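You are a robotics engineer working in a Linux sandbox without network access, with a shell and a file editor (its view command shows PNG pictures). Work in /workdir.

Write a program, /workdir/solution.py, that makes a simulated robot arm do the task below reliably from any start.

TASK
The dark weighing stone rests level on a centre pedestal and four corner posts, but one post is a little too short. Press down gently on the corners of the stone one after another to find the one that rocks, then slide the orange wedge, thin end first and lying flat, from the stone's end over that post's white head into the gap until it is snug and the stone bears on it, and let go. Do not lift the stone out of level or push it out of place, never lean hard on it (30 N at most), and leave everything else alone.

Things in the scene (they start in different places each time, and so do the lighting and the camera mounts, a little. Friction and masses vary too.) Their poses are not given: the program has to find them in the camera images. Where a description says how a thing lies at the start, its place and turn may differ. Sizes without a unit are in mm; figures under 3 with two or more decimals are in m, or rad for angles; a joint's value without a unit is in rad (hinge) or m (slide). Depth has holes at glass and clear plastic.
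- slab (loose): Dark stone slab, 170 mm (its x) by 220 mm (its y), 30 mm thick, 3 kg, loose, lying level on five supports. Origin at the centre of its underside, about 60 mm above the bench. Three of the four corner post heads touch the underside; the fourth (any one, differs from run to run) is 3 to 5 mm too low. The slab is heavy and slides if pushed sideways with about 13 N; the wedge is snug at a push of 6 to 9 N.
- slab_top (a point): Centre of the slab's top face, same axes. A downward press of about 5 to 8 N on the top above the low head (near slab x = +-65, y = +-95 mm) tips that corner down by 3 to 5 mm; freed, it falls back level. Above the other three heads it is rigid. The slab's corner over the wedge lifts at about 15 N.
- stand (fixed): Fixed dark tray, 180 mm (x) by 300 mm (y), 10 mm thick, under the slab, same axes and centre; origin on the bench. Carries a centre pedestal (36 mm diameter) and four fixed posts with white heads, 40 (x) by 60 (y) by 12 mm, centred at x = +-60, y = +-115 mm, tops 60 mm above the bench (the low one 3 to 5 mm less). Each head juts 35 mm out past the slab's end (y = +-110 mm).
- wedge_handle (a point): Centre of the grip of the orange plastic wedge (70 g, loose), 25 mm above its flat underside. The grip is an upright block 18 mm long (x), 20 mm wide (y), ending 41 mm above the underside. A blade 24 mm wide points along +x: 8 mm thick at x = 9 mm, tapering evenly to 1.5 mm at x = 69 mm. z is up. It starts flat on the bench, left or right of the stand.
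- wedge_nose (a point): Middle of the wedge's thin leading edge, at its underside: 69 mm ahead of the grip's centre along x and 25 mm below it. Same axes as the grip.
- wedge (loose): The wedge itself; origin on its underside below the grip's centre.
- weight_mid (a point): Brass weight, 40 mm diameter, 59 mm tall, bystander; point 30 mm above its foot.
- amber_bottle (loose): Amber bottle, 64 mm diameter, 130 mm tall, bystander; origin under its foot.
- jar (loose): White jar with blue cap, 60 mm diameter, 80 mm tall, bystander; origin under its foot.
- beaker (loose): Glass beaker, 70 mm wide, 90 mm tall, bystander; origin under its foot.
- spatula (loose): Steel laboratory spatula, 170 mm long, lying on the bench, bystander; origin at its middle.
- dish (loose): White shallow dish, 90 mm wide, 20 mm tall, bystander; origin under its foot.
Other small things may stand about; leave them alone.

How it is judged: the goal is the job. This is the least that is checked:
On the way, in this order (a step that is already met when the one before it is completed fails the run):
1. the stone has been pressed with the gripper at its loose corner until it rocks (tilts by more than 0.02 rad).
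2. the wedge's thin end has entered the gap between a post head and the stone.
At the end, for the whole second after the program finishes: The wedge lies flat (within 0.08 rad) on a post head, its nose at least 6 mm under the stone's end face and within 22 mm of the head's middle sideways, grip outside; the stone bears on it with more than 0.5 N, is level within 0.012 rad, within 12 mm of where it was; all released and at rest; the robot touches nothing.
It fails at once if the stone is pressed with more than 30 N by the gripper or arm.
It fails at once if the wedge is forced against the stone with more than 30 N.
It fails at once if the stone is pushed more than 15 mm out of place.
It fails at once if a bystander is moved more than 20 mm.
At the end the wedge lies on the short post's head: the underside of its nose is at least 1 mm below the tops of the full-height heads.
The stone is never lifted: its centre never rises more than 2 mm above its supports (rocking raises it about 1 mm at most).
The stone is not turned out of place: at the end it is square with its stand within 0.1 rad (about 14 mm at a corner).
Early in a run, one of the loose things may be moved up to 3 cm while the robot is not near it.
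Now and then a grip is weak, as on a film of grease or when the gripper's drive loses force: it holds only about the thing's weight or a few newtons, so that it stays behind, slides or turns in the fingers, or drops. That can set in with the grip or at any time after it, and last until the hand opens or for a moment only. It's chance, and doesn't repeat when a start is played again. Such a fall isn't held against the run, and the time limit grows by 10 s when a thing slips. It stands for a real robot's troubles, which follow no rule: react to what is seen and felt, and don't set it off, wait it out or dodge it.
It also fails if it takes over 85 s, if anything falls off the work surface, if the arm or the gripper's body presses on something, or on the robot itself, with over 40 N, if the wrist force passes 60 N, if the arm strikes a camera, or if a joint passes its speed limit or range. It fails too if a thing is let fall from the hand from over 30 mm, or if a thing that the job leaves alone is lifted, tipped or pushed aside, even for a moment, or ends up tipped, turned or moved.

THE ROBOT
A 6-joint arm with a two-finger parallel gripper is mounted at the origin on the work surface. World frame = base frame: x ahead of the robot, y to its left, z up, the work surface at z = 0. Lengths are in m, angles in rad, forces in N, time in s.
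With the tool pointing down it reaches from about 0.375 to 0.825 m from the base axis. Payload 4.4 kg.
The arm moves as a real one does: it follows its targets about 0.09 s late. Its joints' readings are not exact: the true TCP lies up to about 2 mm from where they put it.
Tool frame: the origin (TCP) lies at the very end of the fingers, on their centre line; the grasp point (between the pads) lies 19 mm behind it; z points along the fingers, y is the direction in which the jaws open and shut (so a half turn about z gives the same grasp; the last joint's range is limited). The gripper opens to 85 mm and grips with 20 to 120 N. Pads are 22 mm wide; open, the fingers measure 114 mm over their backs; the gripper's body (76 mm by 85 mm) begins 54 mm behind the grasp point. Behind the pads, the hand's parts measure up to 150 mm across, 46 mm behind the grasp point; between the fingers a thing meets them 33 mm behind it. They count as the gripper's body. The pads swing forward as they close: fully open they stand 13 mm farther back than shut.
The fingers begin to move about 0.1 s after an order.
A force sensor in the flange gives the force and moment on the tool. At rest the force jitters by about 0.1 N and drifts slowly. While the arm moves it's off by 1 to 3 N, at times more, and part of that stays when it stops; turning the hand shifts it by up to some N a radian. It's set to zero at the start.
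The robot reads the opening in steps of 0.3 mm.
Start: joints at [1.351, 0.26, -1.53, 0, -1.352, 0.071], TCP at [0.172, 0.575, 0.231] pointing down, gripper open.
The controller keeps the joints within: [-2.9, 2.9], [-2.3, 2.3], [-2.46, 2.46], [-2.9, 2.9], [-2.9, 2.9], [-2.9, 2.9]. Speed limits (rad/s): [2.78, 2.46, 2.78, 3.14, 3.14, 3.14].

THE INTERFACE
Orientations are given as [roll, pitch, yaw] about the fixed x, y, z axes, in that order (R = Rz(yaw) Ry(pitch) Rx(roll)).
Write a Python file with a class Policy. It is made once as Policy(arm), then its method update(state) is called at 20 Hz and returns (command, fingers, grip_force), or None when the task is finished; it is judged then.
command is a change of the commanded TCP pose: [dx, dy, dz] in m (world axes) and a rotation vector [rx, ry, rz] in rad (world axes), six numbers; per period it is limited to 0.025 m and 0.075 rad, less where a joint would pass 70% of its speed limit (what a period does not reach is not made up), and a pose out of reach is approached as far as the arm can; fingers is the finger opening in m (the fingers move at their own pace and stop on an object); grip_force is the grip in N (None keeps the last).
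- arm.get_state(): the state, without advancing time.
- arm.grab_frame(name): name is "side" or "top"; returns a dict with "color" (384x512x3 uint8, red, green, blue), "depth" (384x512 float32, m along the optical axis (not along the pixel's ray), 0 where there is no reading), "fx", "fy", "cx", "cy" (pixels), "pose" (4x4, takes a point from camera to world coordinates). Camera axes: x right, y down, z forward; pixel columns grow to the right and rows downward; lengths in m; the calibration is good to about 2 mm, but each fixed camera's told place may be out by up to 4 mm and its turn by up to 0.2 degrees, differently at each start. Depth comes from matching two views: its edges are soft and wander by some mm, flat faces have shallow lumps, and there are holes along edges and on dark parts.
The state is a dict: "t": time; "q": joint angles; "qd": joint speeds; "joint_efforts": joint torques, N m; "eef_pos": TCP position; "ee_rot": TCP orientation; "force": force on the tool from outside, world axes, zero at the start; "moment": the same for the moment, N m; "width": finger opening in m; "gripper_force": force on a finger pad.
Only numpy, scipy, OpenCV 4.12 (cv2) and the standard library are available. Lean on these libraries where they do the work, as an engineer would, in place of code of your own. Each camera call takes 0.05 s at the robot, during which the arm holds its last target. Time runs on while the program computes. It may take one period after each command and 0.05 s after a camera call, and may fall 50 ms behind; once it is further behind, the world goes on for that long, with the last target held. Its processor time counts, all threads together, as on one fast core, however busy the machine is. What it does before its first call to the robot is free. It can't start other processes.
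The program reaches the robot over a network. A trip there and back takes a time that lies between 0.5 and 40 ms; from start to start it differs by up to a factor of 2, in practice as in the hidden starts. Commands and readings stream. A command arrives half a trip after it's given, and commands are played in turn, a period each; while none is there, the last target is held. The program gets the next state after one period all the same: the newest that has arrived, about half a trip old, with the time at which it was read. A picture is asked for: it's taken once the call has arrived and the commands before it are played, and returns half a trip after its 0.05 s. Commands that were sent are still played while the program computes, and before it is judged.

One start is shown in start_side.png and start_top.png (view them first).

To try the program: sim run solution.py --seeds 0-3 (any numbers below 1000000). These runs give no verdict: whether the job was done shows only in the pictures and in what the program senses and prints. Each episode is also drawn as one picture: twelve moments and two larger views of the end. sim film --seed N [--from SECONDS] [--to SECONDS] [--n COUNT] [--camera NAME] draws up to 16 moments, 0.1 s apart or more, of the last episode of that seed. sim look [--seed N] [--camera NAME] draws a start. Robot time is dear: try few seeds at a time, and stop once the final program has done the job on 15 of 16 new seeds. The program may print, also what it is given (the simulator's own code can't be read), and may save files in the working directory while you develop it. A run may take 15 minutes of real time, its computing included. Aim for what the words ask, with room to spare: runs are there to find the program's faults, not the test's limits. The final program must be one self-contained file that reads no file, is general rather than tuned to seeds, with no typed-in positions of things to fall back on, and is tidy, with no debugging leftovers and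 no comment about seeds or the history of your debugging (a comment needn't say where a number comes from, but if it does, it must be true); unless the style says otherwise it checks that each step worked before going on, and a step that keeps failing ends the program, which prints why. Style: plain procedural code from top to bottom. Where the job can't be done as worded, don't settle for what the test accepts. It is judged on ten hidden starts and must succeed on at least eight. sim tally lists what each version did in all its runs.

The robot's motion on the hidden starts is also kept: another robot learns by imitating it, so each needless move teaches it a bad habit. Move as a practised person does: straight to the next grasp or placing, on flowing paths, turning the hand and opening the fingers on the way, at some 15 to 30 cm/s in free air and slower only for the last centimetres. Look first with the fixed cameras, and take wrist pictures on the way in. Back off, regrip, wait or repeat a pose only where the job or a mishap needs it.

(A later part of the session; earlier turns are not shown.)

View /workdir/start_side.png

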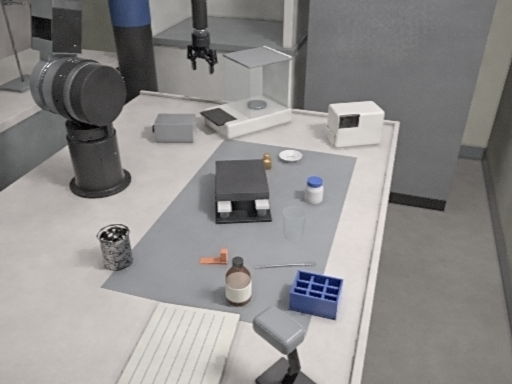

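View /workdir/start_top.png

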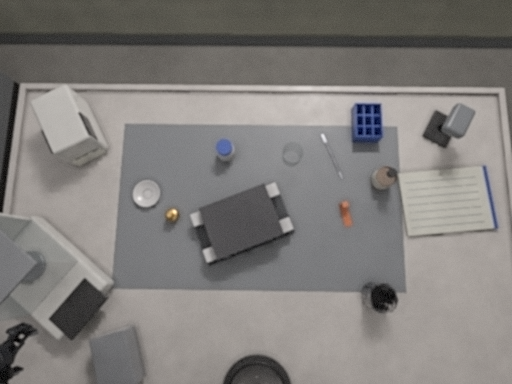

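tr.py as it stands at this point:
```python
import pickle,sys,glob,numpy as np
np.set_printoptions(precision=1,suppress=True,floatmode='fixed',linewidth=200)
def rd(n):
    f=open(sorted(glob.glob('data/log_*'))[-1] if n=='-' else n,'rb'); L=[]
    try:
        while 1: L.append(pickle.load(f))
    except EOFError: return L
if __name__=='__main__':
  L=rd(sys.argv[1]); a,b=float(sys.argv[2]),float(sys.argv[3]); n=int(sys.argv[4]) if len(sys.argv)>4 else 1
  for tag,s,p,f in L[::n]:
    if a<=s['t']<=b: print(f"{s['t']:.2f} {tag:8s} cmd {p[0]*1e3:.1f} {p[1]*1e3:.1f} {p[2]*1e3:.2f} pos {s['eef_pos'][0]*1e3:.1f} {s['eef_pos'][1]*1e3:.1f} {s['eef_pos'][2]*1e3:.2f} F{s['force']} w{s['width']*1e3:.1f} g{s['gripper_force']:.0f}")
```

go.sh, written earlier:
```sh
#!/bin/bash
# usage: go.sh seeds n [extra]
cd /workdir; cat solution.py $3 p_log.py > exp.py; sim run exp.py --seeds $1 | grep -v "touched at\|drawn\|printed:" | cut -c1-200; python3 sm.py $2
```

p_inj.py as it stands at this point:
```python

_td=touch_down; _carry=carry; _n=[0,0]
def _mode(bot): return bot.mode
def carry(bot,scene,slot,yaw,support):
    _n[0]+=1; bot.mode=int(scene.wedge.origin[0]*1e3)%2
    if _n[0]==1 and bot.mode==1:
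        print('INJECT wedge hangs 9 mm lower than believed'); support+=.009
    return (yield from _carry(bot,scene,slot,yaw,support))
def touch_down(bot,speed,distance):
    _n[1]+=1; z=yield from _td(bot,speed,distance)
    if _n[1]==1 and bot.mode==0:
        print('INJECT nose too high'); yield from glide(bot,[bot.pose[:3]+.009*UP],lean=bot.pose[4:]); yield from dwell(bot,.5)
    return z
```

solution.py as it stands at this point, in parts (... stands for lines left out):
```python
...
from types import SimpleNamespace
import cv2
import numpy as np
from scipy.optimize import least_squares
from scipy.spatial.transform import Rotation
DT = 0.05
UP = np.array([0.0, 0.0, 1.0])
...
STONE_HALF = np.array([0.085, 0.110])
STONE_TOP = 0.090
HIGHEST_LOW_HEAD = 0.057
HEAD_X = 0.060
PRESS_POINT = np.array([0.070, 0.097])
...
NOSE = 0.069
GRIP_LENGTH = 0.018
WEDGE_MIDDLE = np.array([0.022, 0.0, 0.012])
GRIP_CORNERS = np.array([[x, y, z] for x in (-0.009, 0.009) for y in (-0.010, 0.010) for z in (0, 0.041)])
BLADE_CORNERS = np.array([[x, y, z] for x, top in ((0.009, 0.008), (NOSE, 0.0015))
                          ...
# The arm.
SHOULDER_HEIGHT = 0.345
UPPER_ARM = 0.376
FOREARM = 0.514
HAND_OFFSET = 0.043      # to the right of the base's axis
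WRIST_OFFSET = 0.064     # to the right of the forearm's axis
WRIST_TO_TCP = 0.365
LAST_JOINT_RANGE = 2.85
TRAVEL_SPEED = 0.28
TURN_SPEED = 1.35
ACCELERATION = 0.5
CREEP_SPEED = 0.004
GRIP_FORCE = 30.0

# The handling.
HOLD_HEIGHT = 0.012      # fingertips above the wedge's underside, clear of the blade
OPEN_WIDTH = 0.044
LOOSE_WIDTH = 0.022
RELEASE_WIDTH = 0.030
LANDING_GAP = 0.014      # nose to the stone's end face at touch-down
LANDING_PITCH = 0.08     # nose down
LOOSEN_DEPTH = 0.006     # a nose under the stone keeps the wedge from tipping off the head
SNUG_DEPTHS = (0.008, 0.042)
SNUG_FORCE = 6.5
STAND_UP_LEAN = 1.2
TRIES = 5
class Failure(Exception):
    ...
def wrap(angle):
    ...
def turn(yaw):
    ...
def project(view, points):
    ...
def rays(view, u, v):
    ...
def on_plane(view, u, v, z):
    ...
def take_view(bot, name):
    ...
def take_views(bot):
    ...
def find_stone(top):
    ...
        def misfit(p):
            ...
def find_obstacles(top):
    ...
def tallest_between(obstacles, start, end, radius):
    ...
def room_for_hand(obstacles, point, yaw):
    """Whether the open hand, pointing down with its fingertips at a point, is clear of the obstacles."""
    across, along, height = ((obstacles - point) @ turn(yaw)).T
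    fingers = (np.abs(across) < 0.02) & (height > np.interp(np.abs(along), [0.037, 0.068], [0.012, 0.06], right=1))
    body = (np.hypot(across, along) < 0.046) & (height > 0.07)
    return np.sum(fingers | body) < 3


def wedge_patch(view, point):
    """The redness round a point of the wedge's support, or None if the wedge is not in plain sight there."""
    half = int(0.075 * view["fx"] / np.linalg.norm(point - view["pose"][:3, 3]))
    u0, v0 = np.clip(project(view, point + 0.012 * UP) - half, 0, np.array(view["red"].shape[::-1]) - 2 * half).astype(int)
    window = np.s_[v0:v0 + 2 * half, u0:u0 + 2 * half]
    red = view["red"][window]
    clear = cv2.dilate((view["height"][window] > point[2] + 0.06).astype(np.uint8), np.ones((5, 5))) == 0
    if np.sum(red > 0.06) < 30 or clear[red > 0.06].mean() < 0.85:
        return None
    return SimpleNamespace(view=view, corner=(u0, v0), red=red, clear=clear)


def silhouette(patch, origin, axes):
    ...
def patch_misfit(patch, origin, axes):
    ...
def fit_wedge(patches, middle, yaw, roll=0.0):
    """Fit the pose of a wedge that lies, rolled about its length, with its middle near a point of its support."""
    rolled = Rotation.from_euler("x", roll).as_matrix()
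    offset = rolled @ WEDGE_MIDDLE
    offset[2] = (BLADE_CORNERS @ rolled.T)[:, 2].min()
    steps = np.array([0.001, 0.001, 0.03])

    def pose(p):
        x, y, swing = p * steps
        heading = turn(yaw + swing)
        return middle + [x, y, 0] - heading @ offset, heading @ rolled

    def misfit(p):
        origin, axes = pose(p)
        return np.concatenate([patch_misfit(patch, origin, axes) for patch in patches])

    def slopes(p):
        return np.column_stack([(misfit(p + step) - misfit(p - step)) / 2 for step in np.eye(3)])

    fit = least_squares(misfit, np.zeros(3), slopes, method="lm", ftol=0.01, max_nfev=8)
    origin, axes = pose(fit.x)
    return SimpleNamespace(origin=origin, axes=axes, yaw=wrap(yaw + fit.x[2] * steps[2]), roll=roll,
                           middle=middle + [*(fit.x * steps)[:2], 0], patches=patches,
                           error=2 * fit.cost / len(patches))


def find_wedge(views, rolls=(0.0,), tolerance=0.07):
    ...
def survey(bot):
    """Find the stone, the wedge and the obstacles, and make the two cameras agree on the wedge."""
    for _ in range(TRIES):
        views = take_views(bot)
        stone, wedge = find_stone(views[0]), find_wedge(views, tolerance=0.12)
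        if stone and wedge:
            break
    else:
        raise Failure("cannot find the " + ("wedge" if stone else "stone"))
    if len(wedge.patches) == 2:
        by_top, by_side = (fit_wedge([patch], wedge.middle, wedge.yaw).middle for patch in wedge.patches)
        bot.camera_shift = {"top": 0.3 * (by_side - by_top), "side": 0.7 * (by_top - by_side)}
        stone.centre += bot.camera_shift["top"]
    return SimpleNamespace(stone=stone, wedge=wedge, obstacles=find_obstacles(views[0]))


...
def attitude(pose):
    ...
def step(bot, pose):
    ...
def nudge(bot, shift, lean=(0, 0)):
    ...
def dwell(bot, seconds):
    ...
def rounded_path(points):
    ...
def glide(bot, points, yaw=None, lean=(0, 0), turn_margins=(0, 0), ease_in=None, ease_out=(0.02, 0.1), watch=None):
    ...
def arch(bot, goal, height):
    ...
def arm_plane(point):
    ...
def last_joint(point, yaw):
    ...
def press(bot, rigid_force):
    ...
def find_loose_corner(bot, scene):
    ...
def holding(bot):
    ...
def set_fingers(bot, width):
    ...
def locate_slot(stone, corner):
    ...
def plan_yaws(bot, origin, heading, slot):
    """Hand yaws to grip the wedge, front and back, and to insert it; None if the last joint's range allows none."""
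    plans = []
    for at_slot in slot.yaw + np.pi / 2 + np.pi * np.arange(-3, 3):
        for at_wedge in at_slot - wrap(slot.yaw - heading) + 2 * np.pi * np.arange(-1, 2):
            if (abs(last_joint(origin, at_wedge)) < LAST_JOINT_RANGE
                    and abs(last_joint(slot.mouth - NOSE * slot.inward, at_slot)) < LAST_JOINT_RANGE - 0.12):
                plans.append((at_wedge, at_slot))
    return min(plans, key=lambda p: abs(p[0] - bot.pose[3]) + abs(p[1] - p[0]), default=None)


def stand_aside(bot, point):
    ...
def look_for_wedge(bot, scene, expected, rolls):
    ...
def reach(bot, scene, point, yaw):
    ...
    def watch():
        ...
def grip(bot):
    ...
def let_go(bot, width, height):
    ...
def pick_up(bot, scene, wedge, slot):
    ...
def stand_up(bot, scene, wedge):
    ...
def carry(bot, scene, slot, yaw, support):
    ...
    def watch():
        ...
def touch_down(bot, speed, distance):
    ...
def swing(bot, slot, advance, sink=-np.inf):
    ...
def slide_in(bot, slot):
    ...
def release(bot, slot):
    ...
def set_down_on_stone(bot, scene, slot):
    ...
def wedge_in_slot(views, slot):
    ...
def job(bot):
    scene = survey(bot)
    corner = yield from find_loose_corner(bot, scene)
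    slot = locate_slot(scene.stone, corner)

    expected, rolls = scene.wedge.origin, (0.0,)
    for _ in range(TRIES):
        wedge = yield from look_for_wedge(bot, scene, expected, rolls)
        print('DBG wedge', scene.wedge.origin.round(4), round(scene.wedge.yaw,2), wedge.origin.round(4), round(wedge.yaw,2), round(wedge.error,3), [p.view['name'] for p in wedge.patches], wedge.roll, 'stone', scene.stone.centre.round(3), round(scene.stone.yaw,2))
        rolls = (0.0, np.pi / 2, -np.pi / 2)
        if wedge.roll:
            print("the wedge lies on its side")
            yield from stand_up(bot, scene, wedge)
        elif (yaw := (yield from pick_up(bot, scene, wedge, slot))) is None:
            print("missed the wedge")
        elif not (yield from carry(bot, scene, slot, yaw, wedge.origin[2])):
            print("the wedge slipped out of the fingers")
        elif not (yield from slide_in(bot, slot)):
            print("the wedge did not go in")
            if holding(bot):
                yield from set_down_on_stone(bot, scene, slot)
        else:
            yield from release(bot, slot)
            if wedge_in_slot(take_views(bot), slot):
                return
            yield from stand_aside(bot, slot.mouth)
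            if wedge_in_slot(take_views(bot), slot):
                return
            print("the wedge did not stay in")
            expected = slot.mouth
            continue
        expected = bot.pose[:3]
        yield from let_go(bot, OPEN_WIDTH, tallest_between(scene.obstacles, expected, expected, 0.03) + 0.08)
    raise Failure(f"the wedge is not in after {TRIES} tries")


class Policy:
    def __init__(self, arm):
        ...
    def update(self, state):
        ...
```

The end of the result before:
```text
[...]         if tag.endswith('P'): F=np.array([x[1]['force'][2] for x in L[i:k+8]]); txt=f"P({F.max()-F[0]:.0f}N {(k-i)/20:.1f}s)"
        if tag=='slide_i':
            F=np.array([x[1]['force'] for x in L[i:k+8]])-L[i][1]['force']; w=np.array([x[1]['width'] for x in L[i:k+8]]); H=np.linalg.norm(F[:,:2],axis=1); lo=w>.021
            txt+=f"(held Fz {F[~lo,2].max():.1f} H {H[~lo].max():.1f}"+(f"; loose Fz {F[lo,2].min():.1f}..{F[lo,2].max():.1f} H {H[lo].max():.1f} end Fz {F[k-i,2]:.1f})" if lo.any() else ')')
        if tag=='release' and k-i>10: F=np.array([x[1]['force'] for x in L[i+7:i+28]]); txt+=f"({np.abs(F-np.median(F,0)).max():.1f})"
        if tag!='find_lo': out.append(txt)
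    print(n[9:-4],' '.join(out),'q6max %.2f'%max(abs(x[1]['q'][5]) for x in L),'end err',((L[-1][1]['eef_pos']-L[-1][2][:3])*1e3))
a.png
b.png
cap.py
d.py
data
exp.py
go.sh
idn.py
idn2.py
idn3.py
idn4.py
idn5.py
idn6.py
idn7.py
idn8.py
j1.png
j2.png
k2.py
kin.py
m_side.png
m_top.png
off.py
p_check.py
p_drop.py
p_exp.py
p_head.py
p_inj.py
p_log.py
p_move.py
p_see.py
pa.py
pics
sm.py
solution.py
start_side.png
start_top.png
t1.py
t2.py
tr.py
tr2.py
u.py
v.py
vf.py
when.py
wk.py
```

```bash
cd /workdir && sed -n 295,424p solution.py; cat d.py
```

```text
    along = np.r_[0, np.cumsum(np.linalg.norm(np.diff(path, axis=0), axis=1))]
    s = np.linspace(0, along[-1], max(int(along[-1] / 0.0002), 50))
    return np.column_stack([np.interp(s, along, c) for c in path.T]), s


def glide(bot, points, yaw=None, lean=(0, 0), turn_margins=(0, 0), ease_in=None, ease_out=(0.02, 0.1), watch=None):
    """Follow a smooth path through points, turning the hand on the way.

    The hand does not turn within turn_margins of the path's ends. An ease is
    (speed at that end, time constant): near the end the speed goes with the
    distance from it, which keeps the heavy joints from overshooting. Returns
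    False if `watch`, called every period, stopped the move.
    """
    path, s = rounded_path([bot.pose[:3], *points])
    ds = s[1]
    first, last = np.minimum(turn_margins, 0.42 * s[-1])
    rate = np.clip(np.minimum(s - first, s[-1] - last - s) / (0.1 * (s[-1] - first - last)), 0, 1)
    change = np.array([bot.pose[3] if yaw is None else yaw, *lean[:2]]) - bot.pose[3:]
    poses = np.hstack([path, bot.pose[3:] + np.outer(np.cumsum(rate) / rate.sum(), change)])

    bend = np.linalg.norm(np.gradient(np.gradient(path, ds, axis=0), ds, axis=0), axis=1)
    spin = np.linalg.norm(np.gradient(poses[:, 3:], ds, axis=0), axis=1)
    v = np.min([np.full_like(s, TRAVEL_SPEED), np.sqrt(ACCELERATION / (bend + 1e-6)), TURN_SPEED / (spin + 1e-6),
                ease_out[0] + (s[-1] - s) / ease_out[1]], axis=0)
    if ease_in:
        v = np.minimum(v, ease_in[0] + s / ease_in[1])
    v[0] = min(v[0], bot.speed)
    gain = 2 * ACCELERATION * s
    v = np.sqrt(np.minimum(np.minimum.accumulate(v ** 2 - gain) + gain,
                           np.minimum.accumulate((v ** 2 + gain)[::-1])[::-1] - gain).clip(0))

    times = np.r_[0, np.cumsum(2 * ds / (v[1:] + v[:-1]))]
    for t in np.linspace(0, times[-1], int(np.ceil(times[-1] / DT)) + 1)[1:]:
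        yield from step(bot, np.array([np.interp(t, times, c) for c in poses.T]))
        if watch and watch():
            return False
    return True


def arch(bot, goal, height):
    """Way points up to a height, across, and down to a goal."""
    return [[*bot.pose[:2], max(height, bot.pose[2])], [*goal[:2], height], goal]


def arm_plane(point):
    """With the hand at a point: the arm's outward and leftward directions, and the forearm's downward slope."""
    azimuth = np.arctan2(point[1], point[0]) + np.arcsin(HAND_OFFSET / np.linalg.norm(point[:2]))
    outward, leftward, _ = turn(azimuth).T
    wrist = np.array([point @ outward, point[2] + WRIST_TO_TCP - SHOULDER_HEIGHT])
    span = np.linalg.norm(wrist)
    at_wrist = np.arccos(min((span ** 2 + FOREARM ** 2 - UPPER_ARM ** 2) / (2 * span * FOREARM), 1))
    return outward, leftward, np.tan(at_wrist - np.arctan2(wrist[1], wrist[0]))


def last_joint(point, yaw):
    """The last joint's angle with the hand at a point and yaw."""
    outward = arm_plane(point)[0]
    return np.arctan2(outward[1], outward[0]) - yaw


# ---------------------------------------------------------------- finding the loose corner

def press(bot, rigid_force):
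    """Press down with the shut fingers. Returns the height of first touch and how far the stone gave way.

    Only the elbow and the wrist move: the shoulder is too heavy and too sticky for a gentle touch.
    """
    _, leftward, slope = arm_plane(bot.pose[:3])
    zero, touch, give = np.mean(bot.forces, axis=0)[2], None, 0.0
    while True:
        force, z = bot.state["force"][2] - zero, bot.state["eef_pos"][2]
        if touch is None and force > 2.5:
            touch = z
        if touch is not None:
            give = touch - z
        if give > 0.0022 or force > rigid_force + (3 if give > 0.0005 else 0):
            break
        if bot.pose[2] < STONE_TOP - 0.012:
            raise Failure("the stone is not under the fingers")
        sink = CREEP_SPEED * DT
        yield from nudge(bot, -sink * UP, -sink * slope / WRIST_TO_TCP * leftward)
    yield from nudge(bot, 0.0015 * UP)
    return touch, give


def find_loose_corner(bot, scene):
    """Press the corners in turn, round the stone from the nearest. Returns the signs of the one that rocks."""
    stone = scene.stone
    corners = [np.array(signs) for signs in ((-1, 1), (1, 1), (1, -1), (-1, -1))]
    points = [stone.centre + turn(stone.yaw) @ [*(signs * PRESS_POINT), 0] for signs in corners]
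    nearest = np.argmin([np.linalg.norm(point - bot.pose[:3]) for point in points])
    bot.fingers = 0.0
    touch = None
    for rigid_force in (12.0, 16.0):
        for i in (nearest + np.arange(4)) % 4:
            goal = points[i] + ((touch or STONE_TOP) + 0.003) * UP
            outward, _, slope = arm_plane(goal)
            slant = UP + slope * outward
            if touch is None:
                way = [goal + 0.05 * slant, goal]
            else:
                way = [[*bot.pose[:2], goal[2] + 0.028], goal + 0.028 * slant, goal]
            yield from glide(bot, way, stone.yaw, turn_margins=(0, 0.05),
                             ease_out=(CREEP_SPEED * np.linalg.norm(slant), 0.27))
            touch, give = yield from press(bot, rigid_force)
            print(f"corner {corners[i]}: touched at {touch * 1000:.1f} mm, gave {give * 1000:.1f} mm")
            if give > 0.0016:
                return corners[i]
    raise Failure("no corner of the stone rocks")


# ---------------------------------------------------------------- handling the wedge

def holding(bot):
    return 0.012 < bot.state["width"] < 0.026


def set_fingers(bot, width):
    """Move the fingers and wait until they have arrived or stopped on something."""
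    bot.fingers = width
    for i in range(30):
        before = bot.state["width"]
        yield from step(bot, bot.pose)
        if abs(bot.state["width"] - width) < 0.001 or (i > 2 and abs(bot.state["width"] - before) < 0.0005):
            return


def locate_slot(stone, corner):
    """The gap over a corner's head: the middle of its mouth (on the bench) and the way in."""
    yaw = stone.yaw - corner[1] * np.pi / 2
from vf import *
import time
vs=views('1799215700_32319',[6,7]); t=time.time(); w=find_wedge(vs,(0,np.pi/2,-np.pi/2),.12); print(w.origin,w.yaw,w.roll,w.error,time.time()-t)
print(find_wedge(views('1799215700_32322',[8,9]),(0,np.pi/2,-np.pi/2),.12))
seen=set()
for n in sorted(glob.glob('data/fr_*_00.pkl')):
    vs=views(n[8:-7],[0,1]); st=find_stone(vs[0]); k=tuple(st.centre.round(3))
    if k in seen: continue
    seen.add(k); t=time.time(); w=find_wedge(vs,tolerance=.12); t=time.time()-t; ob=find_obstacles(vs[0]); a=find_wedge(vs[1:]); b=find_wedge(vs[:1])
    print(w.origin.round(4)[:2],round(w.yaw,2),round(w.error,3),len(w.patches),'%.3f'%t,'side',a and (round(a.yaw,2),round(a.error,3)),'top',round(b.yaw,2),room_for_hand(ob,w.origin+.012*UP,w.yaw+np.pi/2),room_for_hand(ob,w.origin+.012*UP,w.yaw),tallest_between(ob,w.origin,w.origin,.09).round(3))
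```

```bash
cd /workdir && cat > q6.py <<'E'
from tr import *
from solution import *
for n in sorted(glob.glob('data/log_*'))[-14:]:
    L=rd(n); e0=[];e1=[]
    for tag,s,p,f in L:
        if np.abs(s['qd']).max()<.1 and np.linalg.norm(p[4:])<.3 and np.linalg.norm(p[:3]-s['eef_pos'])<.008:
            e0.append(s['q'][5]-last_joint(p[:3],p[3])); e1.append(s['q'][5]-last_joint(p[:3]+WRIST_TO_TCP*np.cross([*p[4:],0],UP),p[3]))
    print(np.round([min(e0),max(e0),min(e1),max(e1)],3))
E
python3 q6.py; cat vf.py
```

```text
[-0.1  0.0 -0.0  0.0]
[-0.0  0.1 -0.0  0.1]
[-0.1  0.0 -0.0  0.0]
[-0.1  0.0 -0.0  0.0]
[-0.1  0.1 -0.1  0.1]
[-0.0  0.0 -0.0  0.0]
[-0.1  0.0 -0.0  0.0]
[-0.0  0.1 -0.0  0.0]
[-0.1  0.0 -0.0  0.0]
[-0.1  0.0 -0.0  0.0]
[-0.0  0.1 -0.0  0.1]
[-0.1  0.0 -0.0  0.0]
[-0.1  0.0 -0.1  0.0]
[-0.1  0.0 -0.0  0.0]
import sys,glob,pickle
from u import hm
from solution import *
def views(tag,ks):
    out=[]
    for k in ks:
        n,f=pickle.load(open(f'data/fr_{tag}_{k:02d}.pkl','rb'))
        bot=SimpleNamespace(arm=SimpleNamespace(grab_frame=lambda _:f),camera_shift={n:np.zeros(3)}); out.append(take_view(bot,n))
    return out
def show(vs,pt,w=None):
    rows=[]
    for v in vs:
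        u,vv=project(v,np.array(pt)).astype(int); sl=np.s_[max(vv-35,0):max(vv-35,0)+70,max(u-35,0):max(u-35,0)+70]
        r=[v['color'][sl][...,::-1],hm(v['red'][sl],0,.2),hm(v['height'][sl],-.01,.15)]
        rows.append(cv2.resize(np.hstack(r),None,fx=5,fy=5,interpolation=0))
    cv2.imwrite('a.png',np.vstack(rows))
if __name__=='__main__':
    vs=views(sys.argv[1],eval(sys.argv[2])); show(vs,eval(sys.argv[3]))
    for v in vs:
        w=find_wedge([v]); print(v['name'],w and (w.origin,w.yaw,w.error))
```

```bash
cd /workdir && sed -i 's/print(np.round(\[min(e0),max(e0),min(e1),max(e1)\],3))/print("%.3f %.3f | %.3f %.3f"%(min(e0),max(e0),min(e1),max(e1)))/' q6.py && python3 q6.py
```

```text
-0.107 0.008 | -0.047 0.008
-0.008 0.118 | -0.004 0.052
-0.071 0.007 | -0.030 0.007
-0.102 0.005 | -0.047 0.005
-0.108 0.112 | -0.108 0.051
-0.000 0.029 | -0.000 0.012
-0.106 0.005 | -0.046 0.005
-0.023 0.093 | -0.011 0.046
-0.077 0.031 | -0.038 0.015
-0.102 0.005 | -0.047 0.005
-0.007 0.118 | -0.003 0.052
-0.077 0.030 | -0.038 0.014
-0.112 0.036 | -0.051 0.017
-0.103 0.005 | -0.048 0.005
```

```bash
cd /workdir && python3 d.py > d_old.txt; python3 - <<'E'
s=open('solution.py').read()
s=s.replace('''    red = view["red"][window]
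    clear = cv2.dilate((view["height"][window] > point[2] + 0.06).astype(np.uint8), np.ones((5, 5))) == 0
''','''    red, height = view["red"][window], view["height"][window]
    cover = (height > point[2] + 0.06).astype(np.uint8)
    cover |= cv2.dilate(cover, np.ones((9, 9))) & np.isnan(height)
    clear = cv2.dilate(cover, np.ones((5, 5))) == 0
''')
s=s.replace('''        yield from step(bot, np.array([np.interp(t, times, c) for c in poses.T]))
''','''        yield from step(bot, within_range(np.array([np.interp(t, times, c) for c in poses.T])))
''')
s=s.replace('''    return np.arctan2(outward[1], outward[0]) - yaw

''','''    return np.arctan2(outward[1], outward[0]) - yaw


def within_range(pose):
    """The pose with its yaw held back to what the last joint allows. Leaning the hand uses up some of its range."""
    limit = LAST_JOINT_RANGE - LEAN_ALLOWANCE * min(np.linalg.norm(pose[4:]) / LANDING_PITCH, 1)
    joint = last_joint(pose[:3], pose[3])
    return pose + [0, 0, 0, joint - np.clip(joint, -limit, limit), 0, 0]

''')
s=s.replace("LAST_JOINT_RANGE = 2.85\n","LAST_JOINT_RANGE = 2.85\nLEAN_ALLOWANCE = 0.12\n")
s=s.replace('''    plans = []
''','''    plans, landing = [], slot.mouth - (NOSE + LANDING_GAP) * slot.inward
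''')
s=s.replace("abs(last_joint(slot.mouth - NOSE * slot.inward, at_slot)) < LAST_JOINT_RANGE - 0.12","abs(last_joint(landing, at_slot)) < LAST_JOINT_RANGE - LEAN_ALLOWANCE")
open('solution.py','w').write(s)
E
python3 d.py > d_new.txt; cat d_old.txt; echo; cat d_new.txt
```

```text
[0.4620483  0.15643866 0.012     ] -1.5711377007830976 -1.5707963267948966 0.07887191614755994 0.16948413848876953
None
[0.5101 0.2725] -2.54 0.045 2 0.031 side (np.float64(-2.58), np.float64(0.042)) top -2.53 True True 0.0
[0.368  0.2574] 0.25 0.024 2 0.028 side (np.float64(0.3), np.float64(0.023)) top 0.24 True True 0.0
[ 0.3825 -0.3218] 1.8 0.048 2 0.031 side (np.float64(1.8), np.float64(0.025)) top 1.78 True True 0.0
[0.4714 0.4161] -2.63 0.027 2 0.026 side (np.float64(-2.68), np.float64(0.026)) top -2.62 True True 0.0
[0.577  0.3137] 2.8 0.049 2 0.026 side (np.float64(2.78), np.float64(0.032)) top 2.8 True True 0.11
[ 0.4618 -0.2448] 0.93 0.031 2 0.028 side (np.float64(0.96), np.float64(0.028)) top 0.92 True True 0.0
[0.4687 0.2099] 0.34 0.024 2 0.029 side (np.float64(0.38), np.float64(0.026)) top 0.33 True True 0.0
[ 0.5057 -0.3   ] 1.2 0.034 2 0.030 side (np.float64(1.24), np.float64(0.043)) top 1.17 True True 0.0
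[0.3736 0.2951] -0.57 0.033 2 0.034 side (np.float64(-0.59), np.float64(0.017)) top -0.6 True True 0.0
[ 0.4449 -0.2091] -2.44 0.056 2 0.035 side (np.float64(-2.46), np.float64(0.013)) top -2.44 True True 0.0
[0.4837 0.3341] 0.45 0.067 2 0.032 side (np.float64(0.51), np.float64(0.019)) top 0.47 True True 0.0
[0.4103 0.1633] 1.66 0.023 2 0.031 side (np.float64(1.64), np.float64(0.014)) top 1.66 True True 0.014
[0.5815 0.3503] -0.58 0.068 2 0.036 side (np.float64(-0.91), np.float64(0.041)) top -0.66 True True 0.022
[ 0.4622 -0.3768] 2.43 0.035 2 0.030 side (np.float64(2.44), np.float64(0.012)) top 2.47 True True 0.012
[ 0.5037 -0.2269] 2.2 0.032 2 0.034 side (np.float64(2.25), np.float64(0.013)) top 2.23 True True 0.0
[ 0.5297 -0.2028] 0.28 0.018 2 0.035 side (np.float64(0.31), np.float64(0.04)) top 0.26 True True 0.0

[0.4620483  0.15643866 0.012     ] -1.5711377007830976 -1.5707963267948966 0.07887191614755994 0.22999334335327148
None
[0.5094 0.2721] -2.5 0.043 2 0.032 side (np.float64(-2.57), np.float64(0.042)) top -2.53 True True 0.0
[0.368  0.2574] 0.25 0.024 2 0.037 side (np.float64(0.3), np.float64(0.023)) top 0.24 True True 0.0
[ 0.3825 -0.3218] 1.8 0.048 2 0.038 side (np.float64(1.8), np.float64(0.025)) top 1.78 True True 0.0
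[0.4734 0.417 ] -2.62 0.017 1 0.025 side None top -2.62 True True 0.0
[0.577  0.3137] 2.79 0.049 2 0.041 side (np.float64(2.78), np.float64(0.032)) top 2.8 True True 0.11
[ 0.4618 -0.2448] 0.93 0.031 2 0.038 side (np.float64(0.96), np.float64(0.028)) top 0.92 True True 0.0
[0.4687 0.2103] 0.32 0.025 2 0.029 side (np.float64(0.38), np.float64(0.026)) top 0.33 True True 0.0
[ 0.5056 -0.2999] 1.2 0.019 2 0.043 side (np.float64(1.24), np.float64(0.017)) top 1.17 True True 0.0
[0.3735 0.2949] -0.56 0.033 2 0.044 side (np.float64(-0.59), np.float64(0.017)) top -0.6 True True 0.0
[ 0.4449 -0.2091] -2.44 0.056 2 0.045 side (np.float64(-2.46), np.float64(0.013)) top -2.44 True True 0.0
[0.4848 0.3333] 0.47 0.068 2 0.034 side (np.float64(0.52), np.float64(0.019)) top 0.47 True True 0.0
[0.4098 0.1609] 1.66 0.021 1 0.023 side None top 1.66 True True 0.019
[0.587  0.3517] -0.66 0.016 1 0.025 side None top -0.66 True True 0.022
[ 0.4622 -0.3768] 2.43 0.035 2 0.029 side (np.float64(2.44), np.float64(0.012)) top 2.47 True True 0.012
[ 0.5033 -0.2261] 2.21 0.032 2 0.041 side (np.float64(2.25), np.float64(0.009)) top 2.23 True True 0.0
[ 0.5295 -0.2025] 0.27 0.012 2 0.053 side (np.float64(0.28), np.float64(0.01)) top 0.26 True True 0.0
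```

```bash
cd /workdir && cat > d2.py <<'E'
import solution,re
src=open('solution.py').read().replace("if np.sum(red > 0.06) < 30 or clear[red > 0.06].mean() < 0.85:","FR.append(clear[red > 0.06].mean())\n    if np.sum(red > 0.06) < 30 or clear[red > 0.06].mean() < 0.4:")
from vf import *
FR=[]; exec(src)
seen=set()
for n in sorted(glob.glob('data/fr_*_00.pkl')):
    tag=n[8:-7]; vs=views(tag,[0,1]); st=find_stone(vs[0]); k=tuple(st.centre.round(3))
    if k in seen: continue
    seen.add(k)
    for ks in ([0,1],[2,3]):
        try: vs=views(tag,ks)
        except Exception: continue
        out=[]
        for v in vs:
            FR.clear(); a=find_wedge([v],tolerance=.2); out.append('%s %s'%(v['name'],a and '%.4f %.4f yaw %.2f err %.3f fr %.2f'%(*a.origin[:2],a.yaw,a.error,FR[-1])))
        print(tag,ks,' | '.join(out))
E
python3 d2.py 2>&1 | grep -v Warn
```

```text
1799214639_4865 [0, 1] top 0.5130 0.2736 yaw -2.53 err 0.018 fr 1.00 | side 0.5078 0.2752 yaw -2.57 err 0.042 fr 1.00
1799214639_4865 [2, 3] top None | side 0.5110 0.2575 yaw -2.57 err 0.037 fr 0.89
1799214775_6281 [0, 1] top 0.3686 0.2584 yaw 0.24 err 0.018 fr 1.00 | side 0.3689 0.2540 yaw 0.30 err 0.023 fr 1.00
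1799214775_6281 [2, 3] top 0.3841 0.2685 yaw 0.25 err 0.018 fr 1.00 | side 0.3833 0.2646 yaw 0.29 err 0.023 fr 1.00
1799214775_6282 [0, 1] top 0.3801 -0.3170 yaw 1.78 err 0.021 fr 1.00 | side 0.3862 -0.3280 yaw 1.80 err 0.025 fr 1.00
1799214775_6282 [2, 3] top 0.4035 -0.3267 yaw 1.79 err 0.019 fr 1.00 | side 0.4089 -0.3371 yaw 1.80 err 0.027 fr 1.00
1799214775_6283 [0, 1] top 0.4734 0.4170 yaw -2.62 err 0.017 fr 1.00 | side 0.4698 0.4177 yaw -2.66 err 0.027 fr 0.72
1799214775_6283 [2, 3] top 0.4918 0.4087 yaw -2.62 err 0.014 fr 1.00 | side None
1799214775_6286 [0, 1] top 0.5744 0.3156 yaw 2.80 err 0.014 fr 1.00 | side 0.5797 0.3048 yaw 2.78 err 0.032 fr 1.00
1799214775_6286 [2, 3] top 0.5950 0.3073 yaw 2.80 err 0.016 fr 1.00 | side 0.5979 0.2985 yaw 2.80 err 0.037 fr 1.00
1799215263_12540 [0, 1] top 0.4592 -0.2462 yaw 0.92 err 0.018 fr 1.00 | side 0.4643 -0.2453 yaw 0.96 err 0.028 fr 1.00
1799215263_12540 [2, 3] top 0.4825 -0.2498 yaw 0.92 err 0.016 fr 1.00 | side 0.4886 -0.2488 yaw 0.98 err 0.028 fr 1.00
1799215263_12541 [0, 1] top 0.4700 0.2097 yaw 0.33 err 0.015 fr 1.00 | side 0.4677 0.2117 yaw 0.38 err 0.026 fr 1.00
1799215263_12541 [2, 3] top 0.4441 0.2217 yaw 0.33 err 0.015 fr 1.00 | side None
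1799215263_12543 [0, 1] top 0.5057 -0.2998 yaw 1.17 err 0.016 fr 1.00 | side 0.5051 -0.3002 yaw 1.24 err 0.017 fr 0.94
1799215263_12543 [2, 3] top 0.4919 -0.3076 yaw 1.18 err 0.015 fr 1.00 | side 0.4913 -0.3082 yaw 1.25 err 0.023 fr 0.98
1799215404_16028 [0, 1] top 0.3750 0.2976 yaw -0.60 err 0.019 fr 1.00 | side 0.3748 0.2894 yaw -0.59 err 0.017 fr 1.00
1799215404_16028 [2, 3] top None | side 0.3884 0.2956 yaw -0.62 err 0.016 fr 0.79
1799215404_16029 [0, 1] top 0.4465 -0.2119 yaw -2.44 err 0.015 fr 1.00 | side 0.4425 -0.2028 yaw -2.46 err 0.013 fr 1.00
1799215404_16029 [2, 3] top 0.4526 -0.2327 yaw -2.46 err 0.017 fr 1.00 | side 0.4499 -0.2239 yaw -2.48 err 0.013 fr 1.00
1799215404_16030 [0, 1] top 0.4920 0.3349 yaw 0.47 err 0.014 fr 1.00 | side 0.4782 0.3377 yaw 0.52 err 0.019 fr 0.96
1799215404_16030 [2, 3] top 0.5109 0.3426 yaw 0.47 err 0.013 fr 1.00 | side 0.4967 0.3462 yaw 0.50 err 0.018 fr 1.00
1799215404_16031 [0, 1] top 0.4098 0.1609 yaw 1.66 err 0.021 fr 1.00 | side 0.4094 0.1687 yaw 1.65 err 0.016 fr 0.49
1799215404_16031 [2, 3] top None | side None
1799215424_17369 [0, 1] top 0.5870 0.3517 yaw -0.66 err 0.016 fr 1.00 | side 0.5792 0.3495 yaw -0.67 err 0.016 fr 0.63
1799215424_17369 [2, 3] top 0.5738 0.3609 yaw -0.65 err 0.015 fr 1.00 | side 0.5661 0.3568 yaw -0.51 err 0.012 fr 0.62
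1799215424_17372 [0, 1] top 0.4660 -0.3771 yaw 2.47 err 0.016 fr 1.00 | side 0.4578 -0.3752 yaw 2.44 err 0.012 fr 1.00
1799215424_17372 [2, 3] top 0.4596 -0.4037 yaw 2.48 err 0.015 fr 1.00 | side 0.4516 -0.4017 yaw 2.46 err 0.011 fr 1.00
1799215429_17777 [0, 1] top 0.5028 -0.2219 yaw 2.23 err 0.020 fr 1.00 | side 0.5055 -0.2316 yaw 2.25 err 0.009 fr 0.94
1799215429_17777 [2, 3] top 0.5243 -0.2275 yaw 2.23 err 0.017 fr 1.00 | side 0.5261 -0.2366 yaw 2.24 err 0.010 fr 0.79
1799215431_18088 [0, 1] top 0.5304 -0.2015 yaw 0.26 err 0.013 fr 1.00 | side 0.5296 -0.2038 yaw 0.28 err 0.010 fr 0.90
1799215431_18088 [2, 3] top 0.5495 -0.1851 yaw 0.25 err 0.012 fr 1.00 | side 0.5496 -0.1890 yaw 0.31 err 0.010 fr 0.99
```

```bash
cd /workdir && python3 - <<'E'
s=open('solution.py').read()
s=s.replace('''def wedge_patch(view, point):
    """The redness round a point of the wedge's support, or None if the wedge is not in plain sight there."""''','''def wedge_patch(view, point, visible=0.75):
    """The redness round a point of the wedge's support, or None if too small a share of the wedge is visible."""''')
s=s.replace("clear[red > 0.06].mean() < 0.85","clear[red > 0.06].mean() < visible")
s=s.replace('''    if len(wedge.patches) == 2:
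        by_top, by_side = (fit_wedge([patch], wedge.middle, wedge.yaw).middle for patch in wedge.patches)
''','''    patches = [wedge_patch(view, wedge.middle, visible=0.45) for view in views]
    if all(patches):
        by_top, by_side = (fit_wedge([patch], wedge.middle, wedge.yaw).middle for patch in patches)
''')
s=s.replace("middle=middle + [*(fit.x * steps)[:2], 0], patches=patches,\n                           error=2 * fit.cost / len(patches))","middle=middle + [*(fit.x * steps)[:2], 0], error=2 * fit.cost / len(patches))")
s=s.replace("[p.view['name'] for p in wedge.patches], ","")
open('solution.py','w').write(s)
E
cat > d3.py <<'E'
from vf import *
seen=set()
for n in sorted(glob.glob('data/fr_*_00.pkl')):
    tag=n[8:-7]; vs=views(tag,[0,1]); st=find_stone(vs[0]); k=tuple(st.centre.round(3))
    if k in seen: continue
    seen.add(k)
    fr={v['name']:pickle.load(open(f'data/fr_{tag}_{i:02d}.pkl','rb'))[1] for i,v in enumerate(vs)}
    bot=SimpleNamespace(arm=SimpleNamespace(grab_frame=lambda n:fr[n]),camera_shift={'top':np.zeros(3),'side':np.zeros(3)})
    sc=survey(bot); out=[]
    for i,nm in ((2,'top'),(3,'side')):
        fr[nm]=pickle.load(open(f'data/fr_{tag}_{i:02d}.pkl','rb'))[1]
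    vs=take_views(bot)
    for vv in ([vs[0]],[vs[1]],vs):
        a=find_wedge(vv); out.append(str(a and '%.4f %.4f %.2f e%.3f'%(*a.origin[:2],a.yaw,a.error)))
    print('%5.1f %5.1f'%tuple(bot.camera_shift['side'][:2]*1e3),' | '.join(out))
E
python3 d3.py; ./go.sh 11 1 p_inj.py
```

```text
  3.9  -1.4 None | 0.5148 0.2560 -2.57 e0.037 | 0.5148 0.2560 -2.57 e0.037
 -0.0   2.4 0.3841 0.2675 0.25 e0.018 | 0.3833 0.2670 0.29 e0.023 | 0.3837 0.2672 0.25 e0.020
 -3.8   7.3 0.4051 -0.3298 1.79 e0.019 | 0.4051 -0.3298 1.80 e0.027 | 0.4052 -0.3297 1.80 e0.023
  2.8  -2.1 0.4905 0.4096 -2.62 e0.014 | None | 0.4905 0.4096 -2.62 e0.014
 -4.0   6.8 0.5967 0.3044 2.80 e0.016 | 0.5939 0.3053 2.80 e0.037 | 0.5950 0.3045 2.79 e0.029
 -3.0  -1.2 0.4838 -0.2493 0.92 e0.016 | 0.4856 -0.2500 0.98 e0.028 | 0.4844 -0.2493 0.94 e0.025
  1.7  -1.9 0.4434 0.2226 0.33 e0.015 | None | 0.4434 0.2226 0.33 e0.015
  1.1  -0.3 0.4914 -0.3074 1.18 e0.015 | 0.4925 -0.3085 1.25 e0.023 | 0.4920 -0.3077 1.21 e0.016
  0.3   4.9 None | 0.3887 0.3006 -0.62 e0.016 | 0.3888 0.3003 -0.62 e0.016
  2.7  -6.4 0.4514 -0.2299 -2.46 e0.017 | 0.4526 -0.2303 -2.48 e0.013 | 0.4522 -0.2297 -2.46 e0.014
  9.7  -3.1 0.5067 0.3439 0.47 e0.013 | 0.5064 0.3431 0.50 e0.018 | 0.5065 0.3434 0.49 e0.016
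  0.1  -5.3 None | None | None
  5.5   2.0 0.5714 0.3600 -0.65 e0.015 | None | 0.5714 0.3600 -0.65 e0.015
  5.5  -1.6 0.4573 -0.4030 2.48 e0.015 | 0.4570 -0.4033 2.46 e0.011 | 0.4573 -0.4033 2.47 e0.013
 -1.1   5.8 0.5247 -0.2300 2.23 e0.017 | 0.5250 -0.2308 2.24 e0.010 | 0.5246 -0.2302 2.23 e0.013
  0.8   1.0 0.5492 -0.1855 0.25 e0.012 | 0.5504 -0.1880 0.31 e0.010 | 0.5498 -0.1861 0.27 e0.012
seed 11: ran (25.07 s)
  peaks (forces smoothed over 0.04 s; joint_speed as a share of its limit): {'wrist_N': 15.37, 'joint_speed': 0.48}
    /workdir/data/log_1799215993_7009
    DBG wedge [0.4098 0.1609 0.    ] 1.66 [0.4014 0.189  0.    ] 1.65 0.021 0.0 stone [ 0.498 -0.08   0.   ] -0.15
    INJECT wedge hangs 9 mm lower than believed
    the wedge has slid down in the fingers
    stopped at 6.5 N, 31 mm in
1 run
1799215993_7009 P(9N 1.9s) look_fo@5.6 pick_up@9.2 carry@12.3 slide_i@16.2(held Fz 8.8 H 3.7; loose Fz 0.5..5.0 H 6.9 end Fz 4.1) release@22.4(1.8) @23.7 q6max 2.76 end err [2.8 0.8 2.9]
```

```bash
cd /workdir && sed 's/bot.mode=int(scene.wedge.origin\[0\]\*1e3)%2/bot.mode=0/' p_inj.py > p_blk.py && ./go.sh 11-12 2 p_blk.py
```

```text
seed 11: ran (34.73 s, 0.05 s of it while the program computed)
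  peaks (forces smoothed over 0.04 s; joint_speed as a share of its limit): {'wrist_N': 17.95, 'joint_speed': 0.48}
    /workdir/data/log_1799216030_8225
    DBG wedge [0.4098 0.1609 0.    ] 1.66 [0.4014 0.189  0.    ] 1.65 0.021 0.0 stone [ 0.498 -0.08   0.   ] -0.15
    INJECT nose too high
    the wedge did not go in
    DBG wedge [0.4098 0.1609 0.    ] 1.66 [ 0.5037 -0.0133  0.09  ] -1.95 0.042 0.0 stone [ 0.498 -0.08   0.   ] -0.15
    stopped at 7.1 N, 32 mm in
seed 12: ran (42.31 s, 0.17 s of it while the program computed)
  peaks (forces smoothed over 0.04 s; joint_speed as a share of its limit): {'wrist_N': 18.36, 'joint_speed': 0.56}
    /workdir/data/log_1799216030_8226
    DBG wedge [0.587  0.3517 0.    ] -0.66 [0.5714 0.3601 0.    ] -0.65 0.015 0.0 stone [0.56  0.082 0.   ] -0.13
    INJECT nose too high
    the wedge did not go in
    DBG wedge [0.587  0.3517 0.    ] -0.66 [0.551  0.0147 0.09  ] 1.37 0.062 0.0 stone [0.56  0.082 0.   ] -0.13
    the wedge slipped out of the fingers
    DBG wedge [0.587  0.3517 0.    ] -0.66 [0.5454 0.0031 0.09  ] 1.34 0.061 0.0 stone [0.56  0.082 0.   ] -0.13
    stopped at 6.7 N, 22 mm in
2 run
1799216030_8225 P(9N 1.9s) look_fo@5.6 pick_up@9.2 carry@12.3 slide_i@15.9(held Fz 5.3 H 18.0) set_dow@18.1 let_go@22.5 pick_up@23.8 carry@25.2 slide_i@27.2(held Fz 7.1 H 3.1; loose Fz 0.5..5.0 H 7.6 end Fz 3.5) release@32.0(1.2) @33.3 q6max 2.83 end err [2.8 0.7 2.9]
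1799216030_8226 P(16N 1.2s) P(16N 1.1s) P(17N 1.1s) P(9N 1.6s) pick_up@14.1 carry@17.3 slide_i@21.0(held Fz 6.0 H 18.6) set_dow@23.4 let_go@28.0 pick_up@29.4 carry@30.8 let_go@31.4 pick_up@32.7 carry@34.1 slide_i@36.1(held Fz 13.7 H 5.5; loose Fz 0.5..4.9 H 7.6 end Fz 3.7) release@39.6(1.3) @40.9 q6max 2.85 end err [2.2 0.2 1.7]
```

```bash
cd /workdir && ./go.sh 9 1; cat tr2.py; python3 tr2.py $(ls data/log_* | tail -1) slide 2
```

```text
seed 9: ran (26.37 s)
  peaks (forces smoothed over 0.04 s; joint_speed as a share of its limit): {'wrist_N': 18.51, 'joint_speed': 0.37}
    /workdir/data/log_1799216098_10209
    DBG wedge [0.4848 0.3333 0.    ] 0.47 [0.5065 0.3437 0.    ] 0.47 0.016 0.0 stone [0.521 0.042 0.   ] -0.19
    stopped at 8.0 N, 16 mm in
1 run
1799216098_10209 P(18N 1.2s) P(16N 1.1s) P(18N 0.9s) P(9N 1.6s) pick_up@13.9 carry@17.1 slide_i@20.9(held Fz 12.6 H 6.2; loose Fz -0.3..5.6 H 9.5 end Fz 3.3) release@23.7(1.3) @25.0 q6max 1.76 end err [2.6 0.0 1.8]
from tr import *
L=rd(sys.argv[1]); pat=sys.argv[2]; n=int(sys.argv[3]) if len(sys.argv)>3 else 1
import re
sl=[x for x in L if 'slide' in x[0]]
d=(sl[-1][2]-sl[0][2])[:3]*[1,1,0]; d/=np.linalg.norm(d); e=np.cross([0,0,1],d); p0=sl[0][2][:3]*[1,1,0]; k=[x[0] for x in L].index(sl[0][0]); f0=np.mean([x[1]['force'] for x in L[k-14:k-8]],0)
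R=np.array([d,e,[0,0,1]])
from scipy.spatial.transform import Rotation as Ro
for tag,s,p,f in [x for x in L if re.search(pat,x[0]) and x[1]['t']>sl[0][1]['t']-1.5][::n]:
    z=R@Ro.from_euler('xyz',s['ee_rot']).as_matrix()[:,2]
    print(f"{s['t']:.2f} {tag[-14:]:14s} cmd",R@(p[:3]-p0)*1e3,'pos',R@(s['eef_pos']-p0)*1e3,'pitch %.3f roll %.3f'%(-z[0],z[1]),'F',R@(s['force']-f0),'w%.1f'%(s['width']*1e3),'dq',(s['q']-sl[0][1]['q'])*1e3)
20.87 lide_i/touch_d cmd [ 0.0  0.0 78.1] pos [ 0.1 -0.5 80.0] pitch 0.080 roll 0.008 F [-0.1 -0.0  0.8] w17.4 dq [0.0 0.0 0.0 0.0 0.0 0.0]
20.97 lide_i/touch_d cmd [ 0.0  0.0 77.7] pos [ 0.3 -0.1 78.9] pitch 0.079 roll 0.009 F [-0.4  0.1  0.4] w17.4 dq [ 0.3  2.3 -0.3 -0.1  1.0  0.4]
21.07 lide_i/touch_d cmd [ 0.0  0.0 77.3] pos [ 0.3  0.0 78.2] pitch 0.079 roll 0.010 F [-0.3  0.0  0.5] w17.4 dq [ 0.3  3.5 -0.5 -0.1  2.0  0.6]
21.17 lide_i/touch_d cmd [ 0.0  0.0 76.9] pos [ 0.3 -0.1 78.0] pitch 0.079 roll 0.009 F [-0.1  0.3  0.2] w17.4 dq [ 0.3  3.9 -0.8 -0.2  2.9  0.8]
21.27 lide_i/touch_d cmd [ 0.0  0.0 76.5] pos [ 0.3 -0.2 77.7] pitch 0.079 roll 0.009 F [-0.2  0.3  0.2] w17.4 dq [ 0.3  4.2 -1.0 -0.2  3.8  0.9]
21.37 lide_i/touch_d cmd [ 0.0  0.0 76.1] pos [ 0.3 -0.2 77.4] pitch 0.079 roll 0.009 F [-0.3  0.5  0.6] w17.4 dq [ 0.3  4.7 -1.3 -0.3  4.7  1.0]
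21.47 slide_i/swing  cmd [ 0.8 -0.0 76.5] pos [ 0.2 -0.2 77.1] pitch 0.080 roll 0.009 F [-1.2  0.7  5.9] w17.4 dq [ 0.3  5.4 -1.4 -0.7  5.5  1.1]
21.57 slide_i/swing  cmd [ 2.4 -0.0 76.1] pos [ 0.2 -0.2 77.0] pitch 0.080 roll 0.009 F [-1.9  0.3  6.7] w17.4 dq [ 0.3  5.6 -1.3 -0.7  5.5  1.1]
21.67 slide_i/swing  cmd [ 4.0 -0.0 75.7] pos [ 0.2 -0.2 77.0] pitch 0.080 roll 0.009 F [-1.8  0.2  6.9] w17.4 dq [ 0.3  5.6 -1.4 -0.7  5.5  1.0]
21.77 slide_i/swing  cmd [ 5.6 -0.0 75.3] pos [ 0.9 -0.2 76.8] pitch 0.078 roll 0.009 F [-3.5  0.5  8.2] w17.4 dq [ 0.3  5.6 -1.3  1.6  5.5 -1.5]
21.87 slide_i/swing  cmd [ 7.2 -0.0 74.9] pos [ 2.5 -0.0 76.4] pitch 0.073 roll 0.009 F [-4.3  0.4 10.0] w17.4 dq [ 0.3  5.6 -1.3  7.0  5.5 -4.2]
21.97 slide_i/swing  cmd [ 8.9 -0.0 74.6] pos [ 4.0  0.1 76.0] pitch 0.069 roll 0.009 F [-4.2  0.5 10.2] w17.4 dq [ 0.3  5.6 -1.3 12.1  5.5 -7.1]
22.07 slide_i/swing  cmd [10.5 -0.0 74.2] pos [ 5.6  0.3 75.7] pitch 0.065 roll 0.009 F [-5.2  0.2 11.5] w17.4 dq [ 0.3  5.6 -1.3 17.2  5.5 -9.8]
22.17 slide_i/swing  cmd [12.1 -0.0 73.8] pos [ 7.2 -0.1 75.3] pitch 0.060 roll 0.007 F [-4.7  1.0 10.9] w17.4 dq [  0.3   5.6  -1.4  22.6   6.8 -12.8]
22.27 slide_i/swing  cmd [13.7 -0.0 73.5] pos [ 8.7 -0.1 74.9] pitch 0.056 roll 0.006 F [-5.2  1.0 11.9] w17.4 dq [  0.3   5.6  -1.3  27.6   7.2 -15.5]
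22.37 slide_i/swing  cmd [15.3 -0.0 73.1] pos [10.3 -0.1 74.6] pitch 0.052 roll 0.006 F [-4.9  0.2 11.4] w17.4 dq [  0.3   5.6  -1.3  32.9   7.5 -18.3]
22.47 slide_i/swing  cmd [16.9 -0.0 72.8] pos [11.9 -0.1 74.2] pitch 0.047 roll 0.006 F [-5.4  0.4 12.2] w17.4 dq [  0.3   5.6  -1.3  38.1   7.8 -21.2]
22.57 slide_i/swing  cmd [18.5 -0.0 72.5] pos [13.4 -0.1 73.9] pitch 0.043 roll 0.005 F [-5.5  0.3 12.6] w17.4 dq [  0.3   5.6  -1.3  43.3   8.1 -24.0]
22.67 slide_i/swing  cmd [20.1 -0.0 72.1] pos [15.0 -0.1 73.5] pitch 0.039 roll 0.005 F [-6.1  0.5 12.8] w17.4 dq [  0.3   5.6  -1.3  48.5   8.4 -26.9]
22.77 slide_i/swing  cmd [21.7 -0.0 71.8] pos [16.6 -0.1 73.2] pitch 0.034 roll 0.004 F [-5.4  0.5 12.1] w17.4 dq [  0.3   5.6  -1.3  53.9   8.6 -29.7]
22.87 slide_i/swing  cmd [23.3 -0.0 71.5] pos [18.2 -0.1 72.8] pitch 0.030 roll 0.004 F [-5.8  0.5 12.2] w17.4 dq [  0.3   5.6  -1.3  59.1   8.9 -32.6]
22.97 slide_i/swing  cmd [24.7 -0.0 71.2] pos [19.8 -0.1 72.5] pitch 0.026 roll 0.003 F [-5.0  0.6 12.2] w17.4 dq [  0.3   5.6  -1.3  64.4   9.2 -35.5]
23.07 slide_i/swing  cmd [25.9 -0.0 71.0] pos [21.3 -0.1 72.2] pitch 0.022 roll 0.003 F [-6.2  0.5 13.5] w17.4 dq [  0.3   5.6  -1.3  69.3   9.4 -38.1]
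23.17 slide_i/swing  cmd [27.1 -0.0 70.8] pos [23.4  0.0 71.8] pitch 0.016 roll 0.002 F [-1.5  0.9  1.4] w22.1 dq [  0.8   5.6  -1.4  75.5   9.4 -41.2]
23.27 slide_i/swing  cmd [28.3 -0.0 70.6] pos [25.7  0.1 71.4] pitch 0.011 roll 0.002 F [-0.9  0.2  1.2] w22.1 dq [  1.3   5.6  -1.4  82.3   9.4 -44.3]
23.37 slide_i/swing  cmd [29.5 -0.0 70.4] pos [27.5  0.2 71.1] pitch 0.006 roll 0.002 F [-0.8 -0.1  0.9] w22.1 dq [  1.4   5.6  -1.4  87.9   9.4 -47.2]
23.47 slide_i/swing  cmd [30.7 -0.0 70.1] pos [29.0  0.2 70.8] pitch 0.002 roll 0.001 F [-0.6  0.2  0.9] w22.1 dq [  1.4   5.6  -1.4  92.9   9.4 -49.8]
23.57 slide_i/swing  cmd [31.5 -0.0 70.0] pos [30.3  0.2 70.6] pitch -0.002 roll 0.001 F [-3.6  1.0  2.9] w22.1 dq [  1.4   5.6  -1.4  97.2   9.6 -52.2]
```

```bash
cd /workdir && cat > gv.py <<'E'
from tr import *
import itertools
for n in sorted(glob.glob('data/log_*'))[-26:]:
    L=rd(n); out=[]
    for tag,g in itertools.groupby(enumerate(L),lambda x:'press' in x[1][0]):
        if not tag: continue
        g=list(g); i,k=g[0][0],g[-1][0]
        F=np.array([x[1]['force'][2] for x in L[i:k+8]]); F-=np.mean([x[1]['force'][2] for x in L[i-3:i+1]]); z=np.array([x[1]['eef_pos'][2] for x in L[i:k+8]])
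        j=np.argmax(F>2.5); out.append('%.2fmm/%.0fN'%((z[j]-z.min())*1e3,F.max()))
    print(*out)
E
python3 gv.py
```

```text
0.11mm/17N 0.04mm/17N 0.02mm/15N 2.53mm/9N
0.09mm/17N 0.05mm/17N 2.42mm/8N
2.48mm/9N
0.02mm/17N 2.43mm/8N
0.05mm/19N 0.03mm/16N 0.04mm/18N 2.54mm/9N
2.53mm/9N
0.02mm/17N 2.43mm/8N
0.09mm/17N 0.05mm/17N 2.42mm/8N
2.57mm/10N
0.05mm/19N 0.03mm/16N 0.04mm/18N 2.54mm/9N
2.49mm/9N
2.53mm/9N
0.11mm/17N 0.04mm/17N 0.02mm/15N 2.53mm/9N
0.09mm/17N 0.05mm/17N 2.42mm/8N
2.57mm/10N
0.09mm/17N 0.05mm/17N 2.42mm/8N
2.49mm/9N
2.53mm/9N
0.05mm/19N 0.03mm/16N 0.04mm/18N 2.54mm/9N
2.49mm/9N
2.57mm/9N
2.53mm/9N
2.53mm/9N
2.53mm/9N
0.02mm/17N 0.06mm/16N 0.03mm/17N 2.52mm/9N
0.05mm/19N 0.03mm/16N 0.04mm/18N 2.54mm/9N
```

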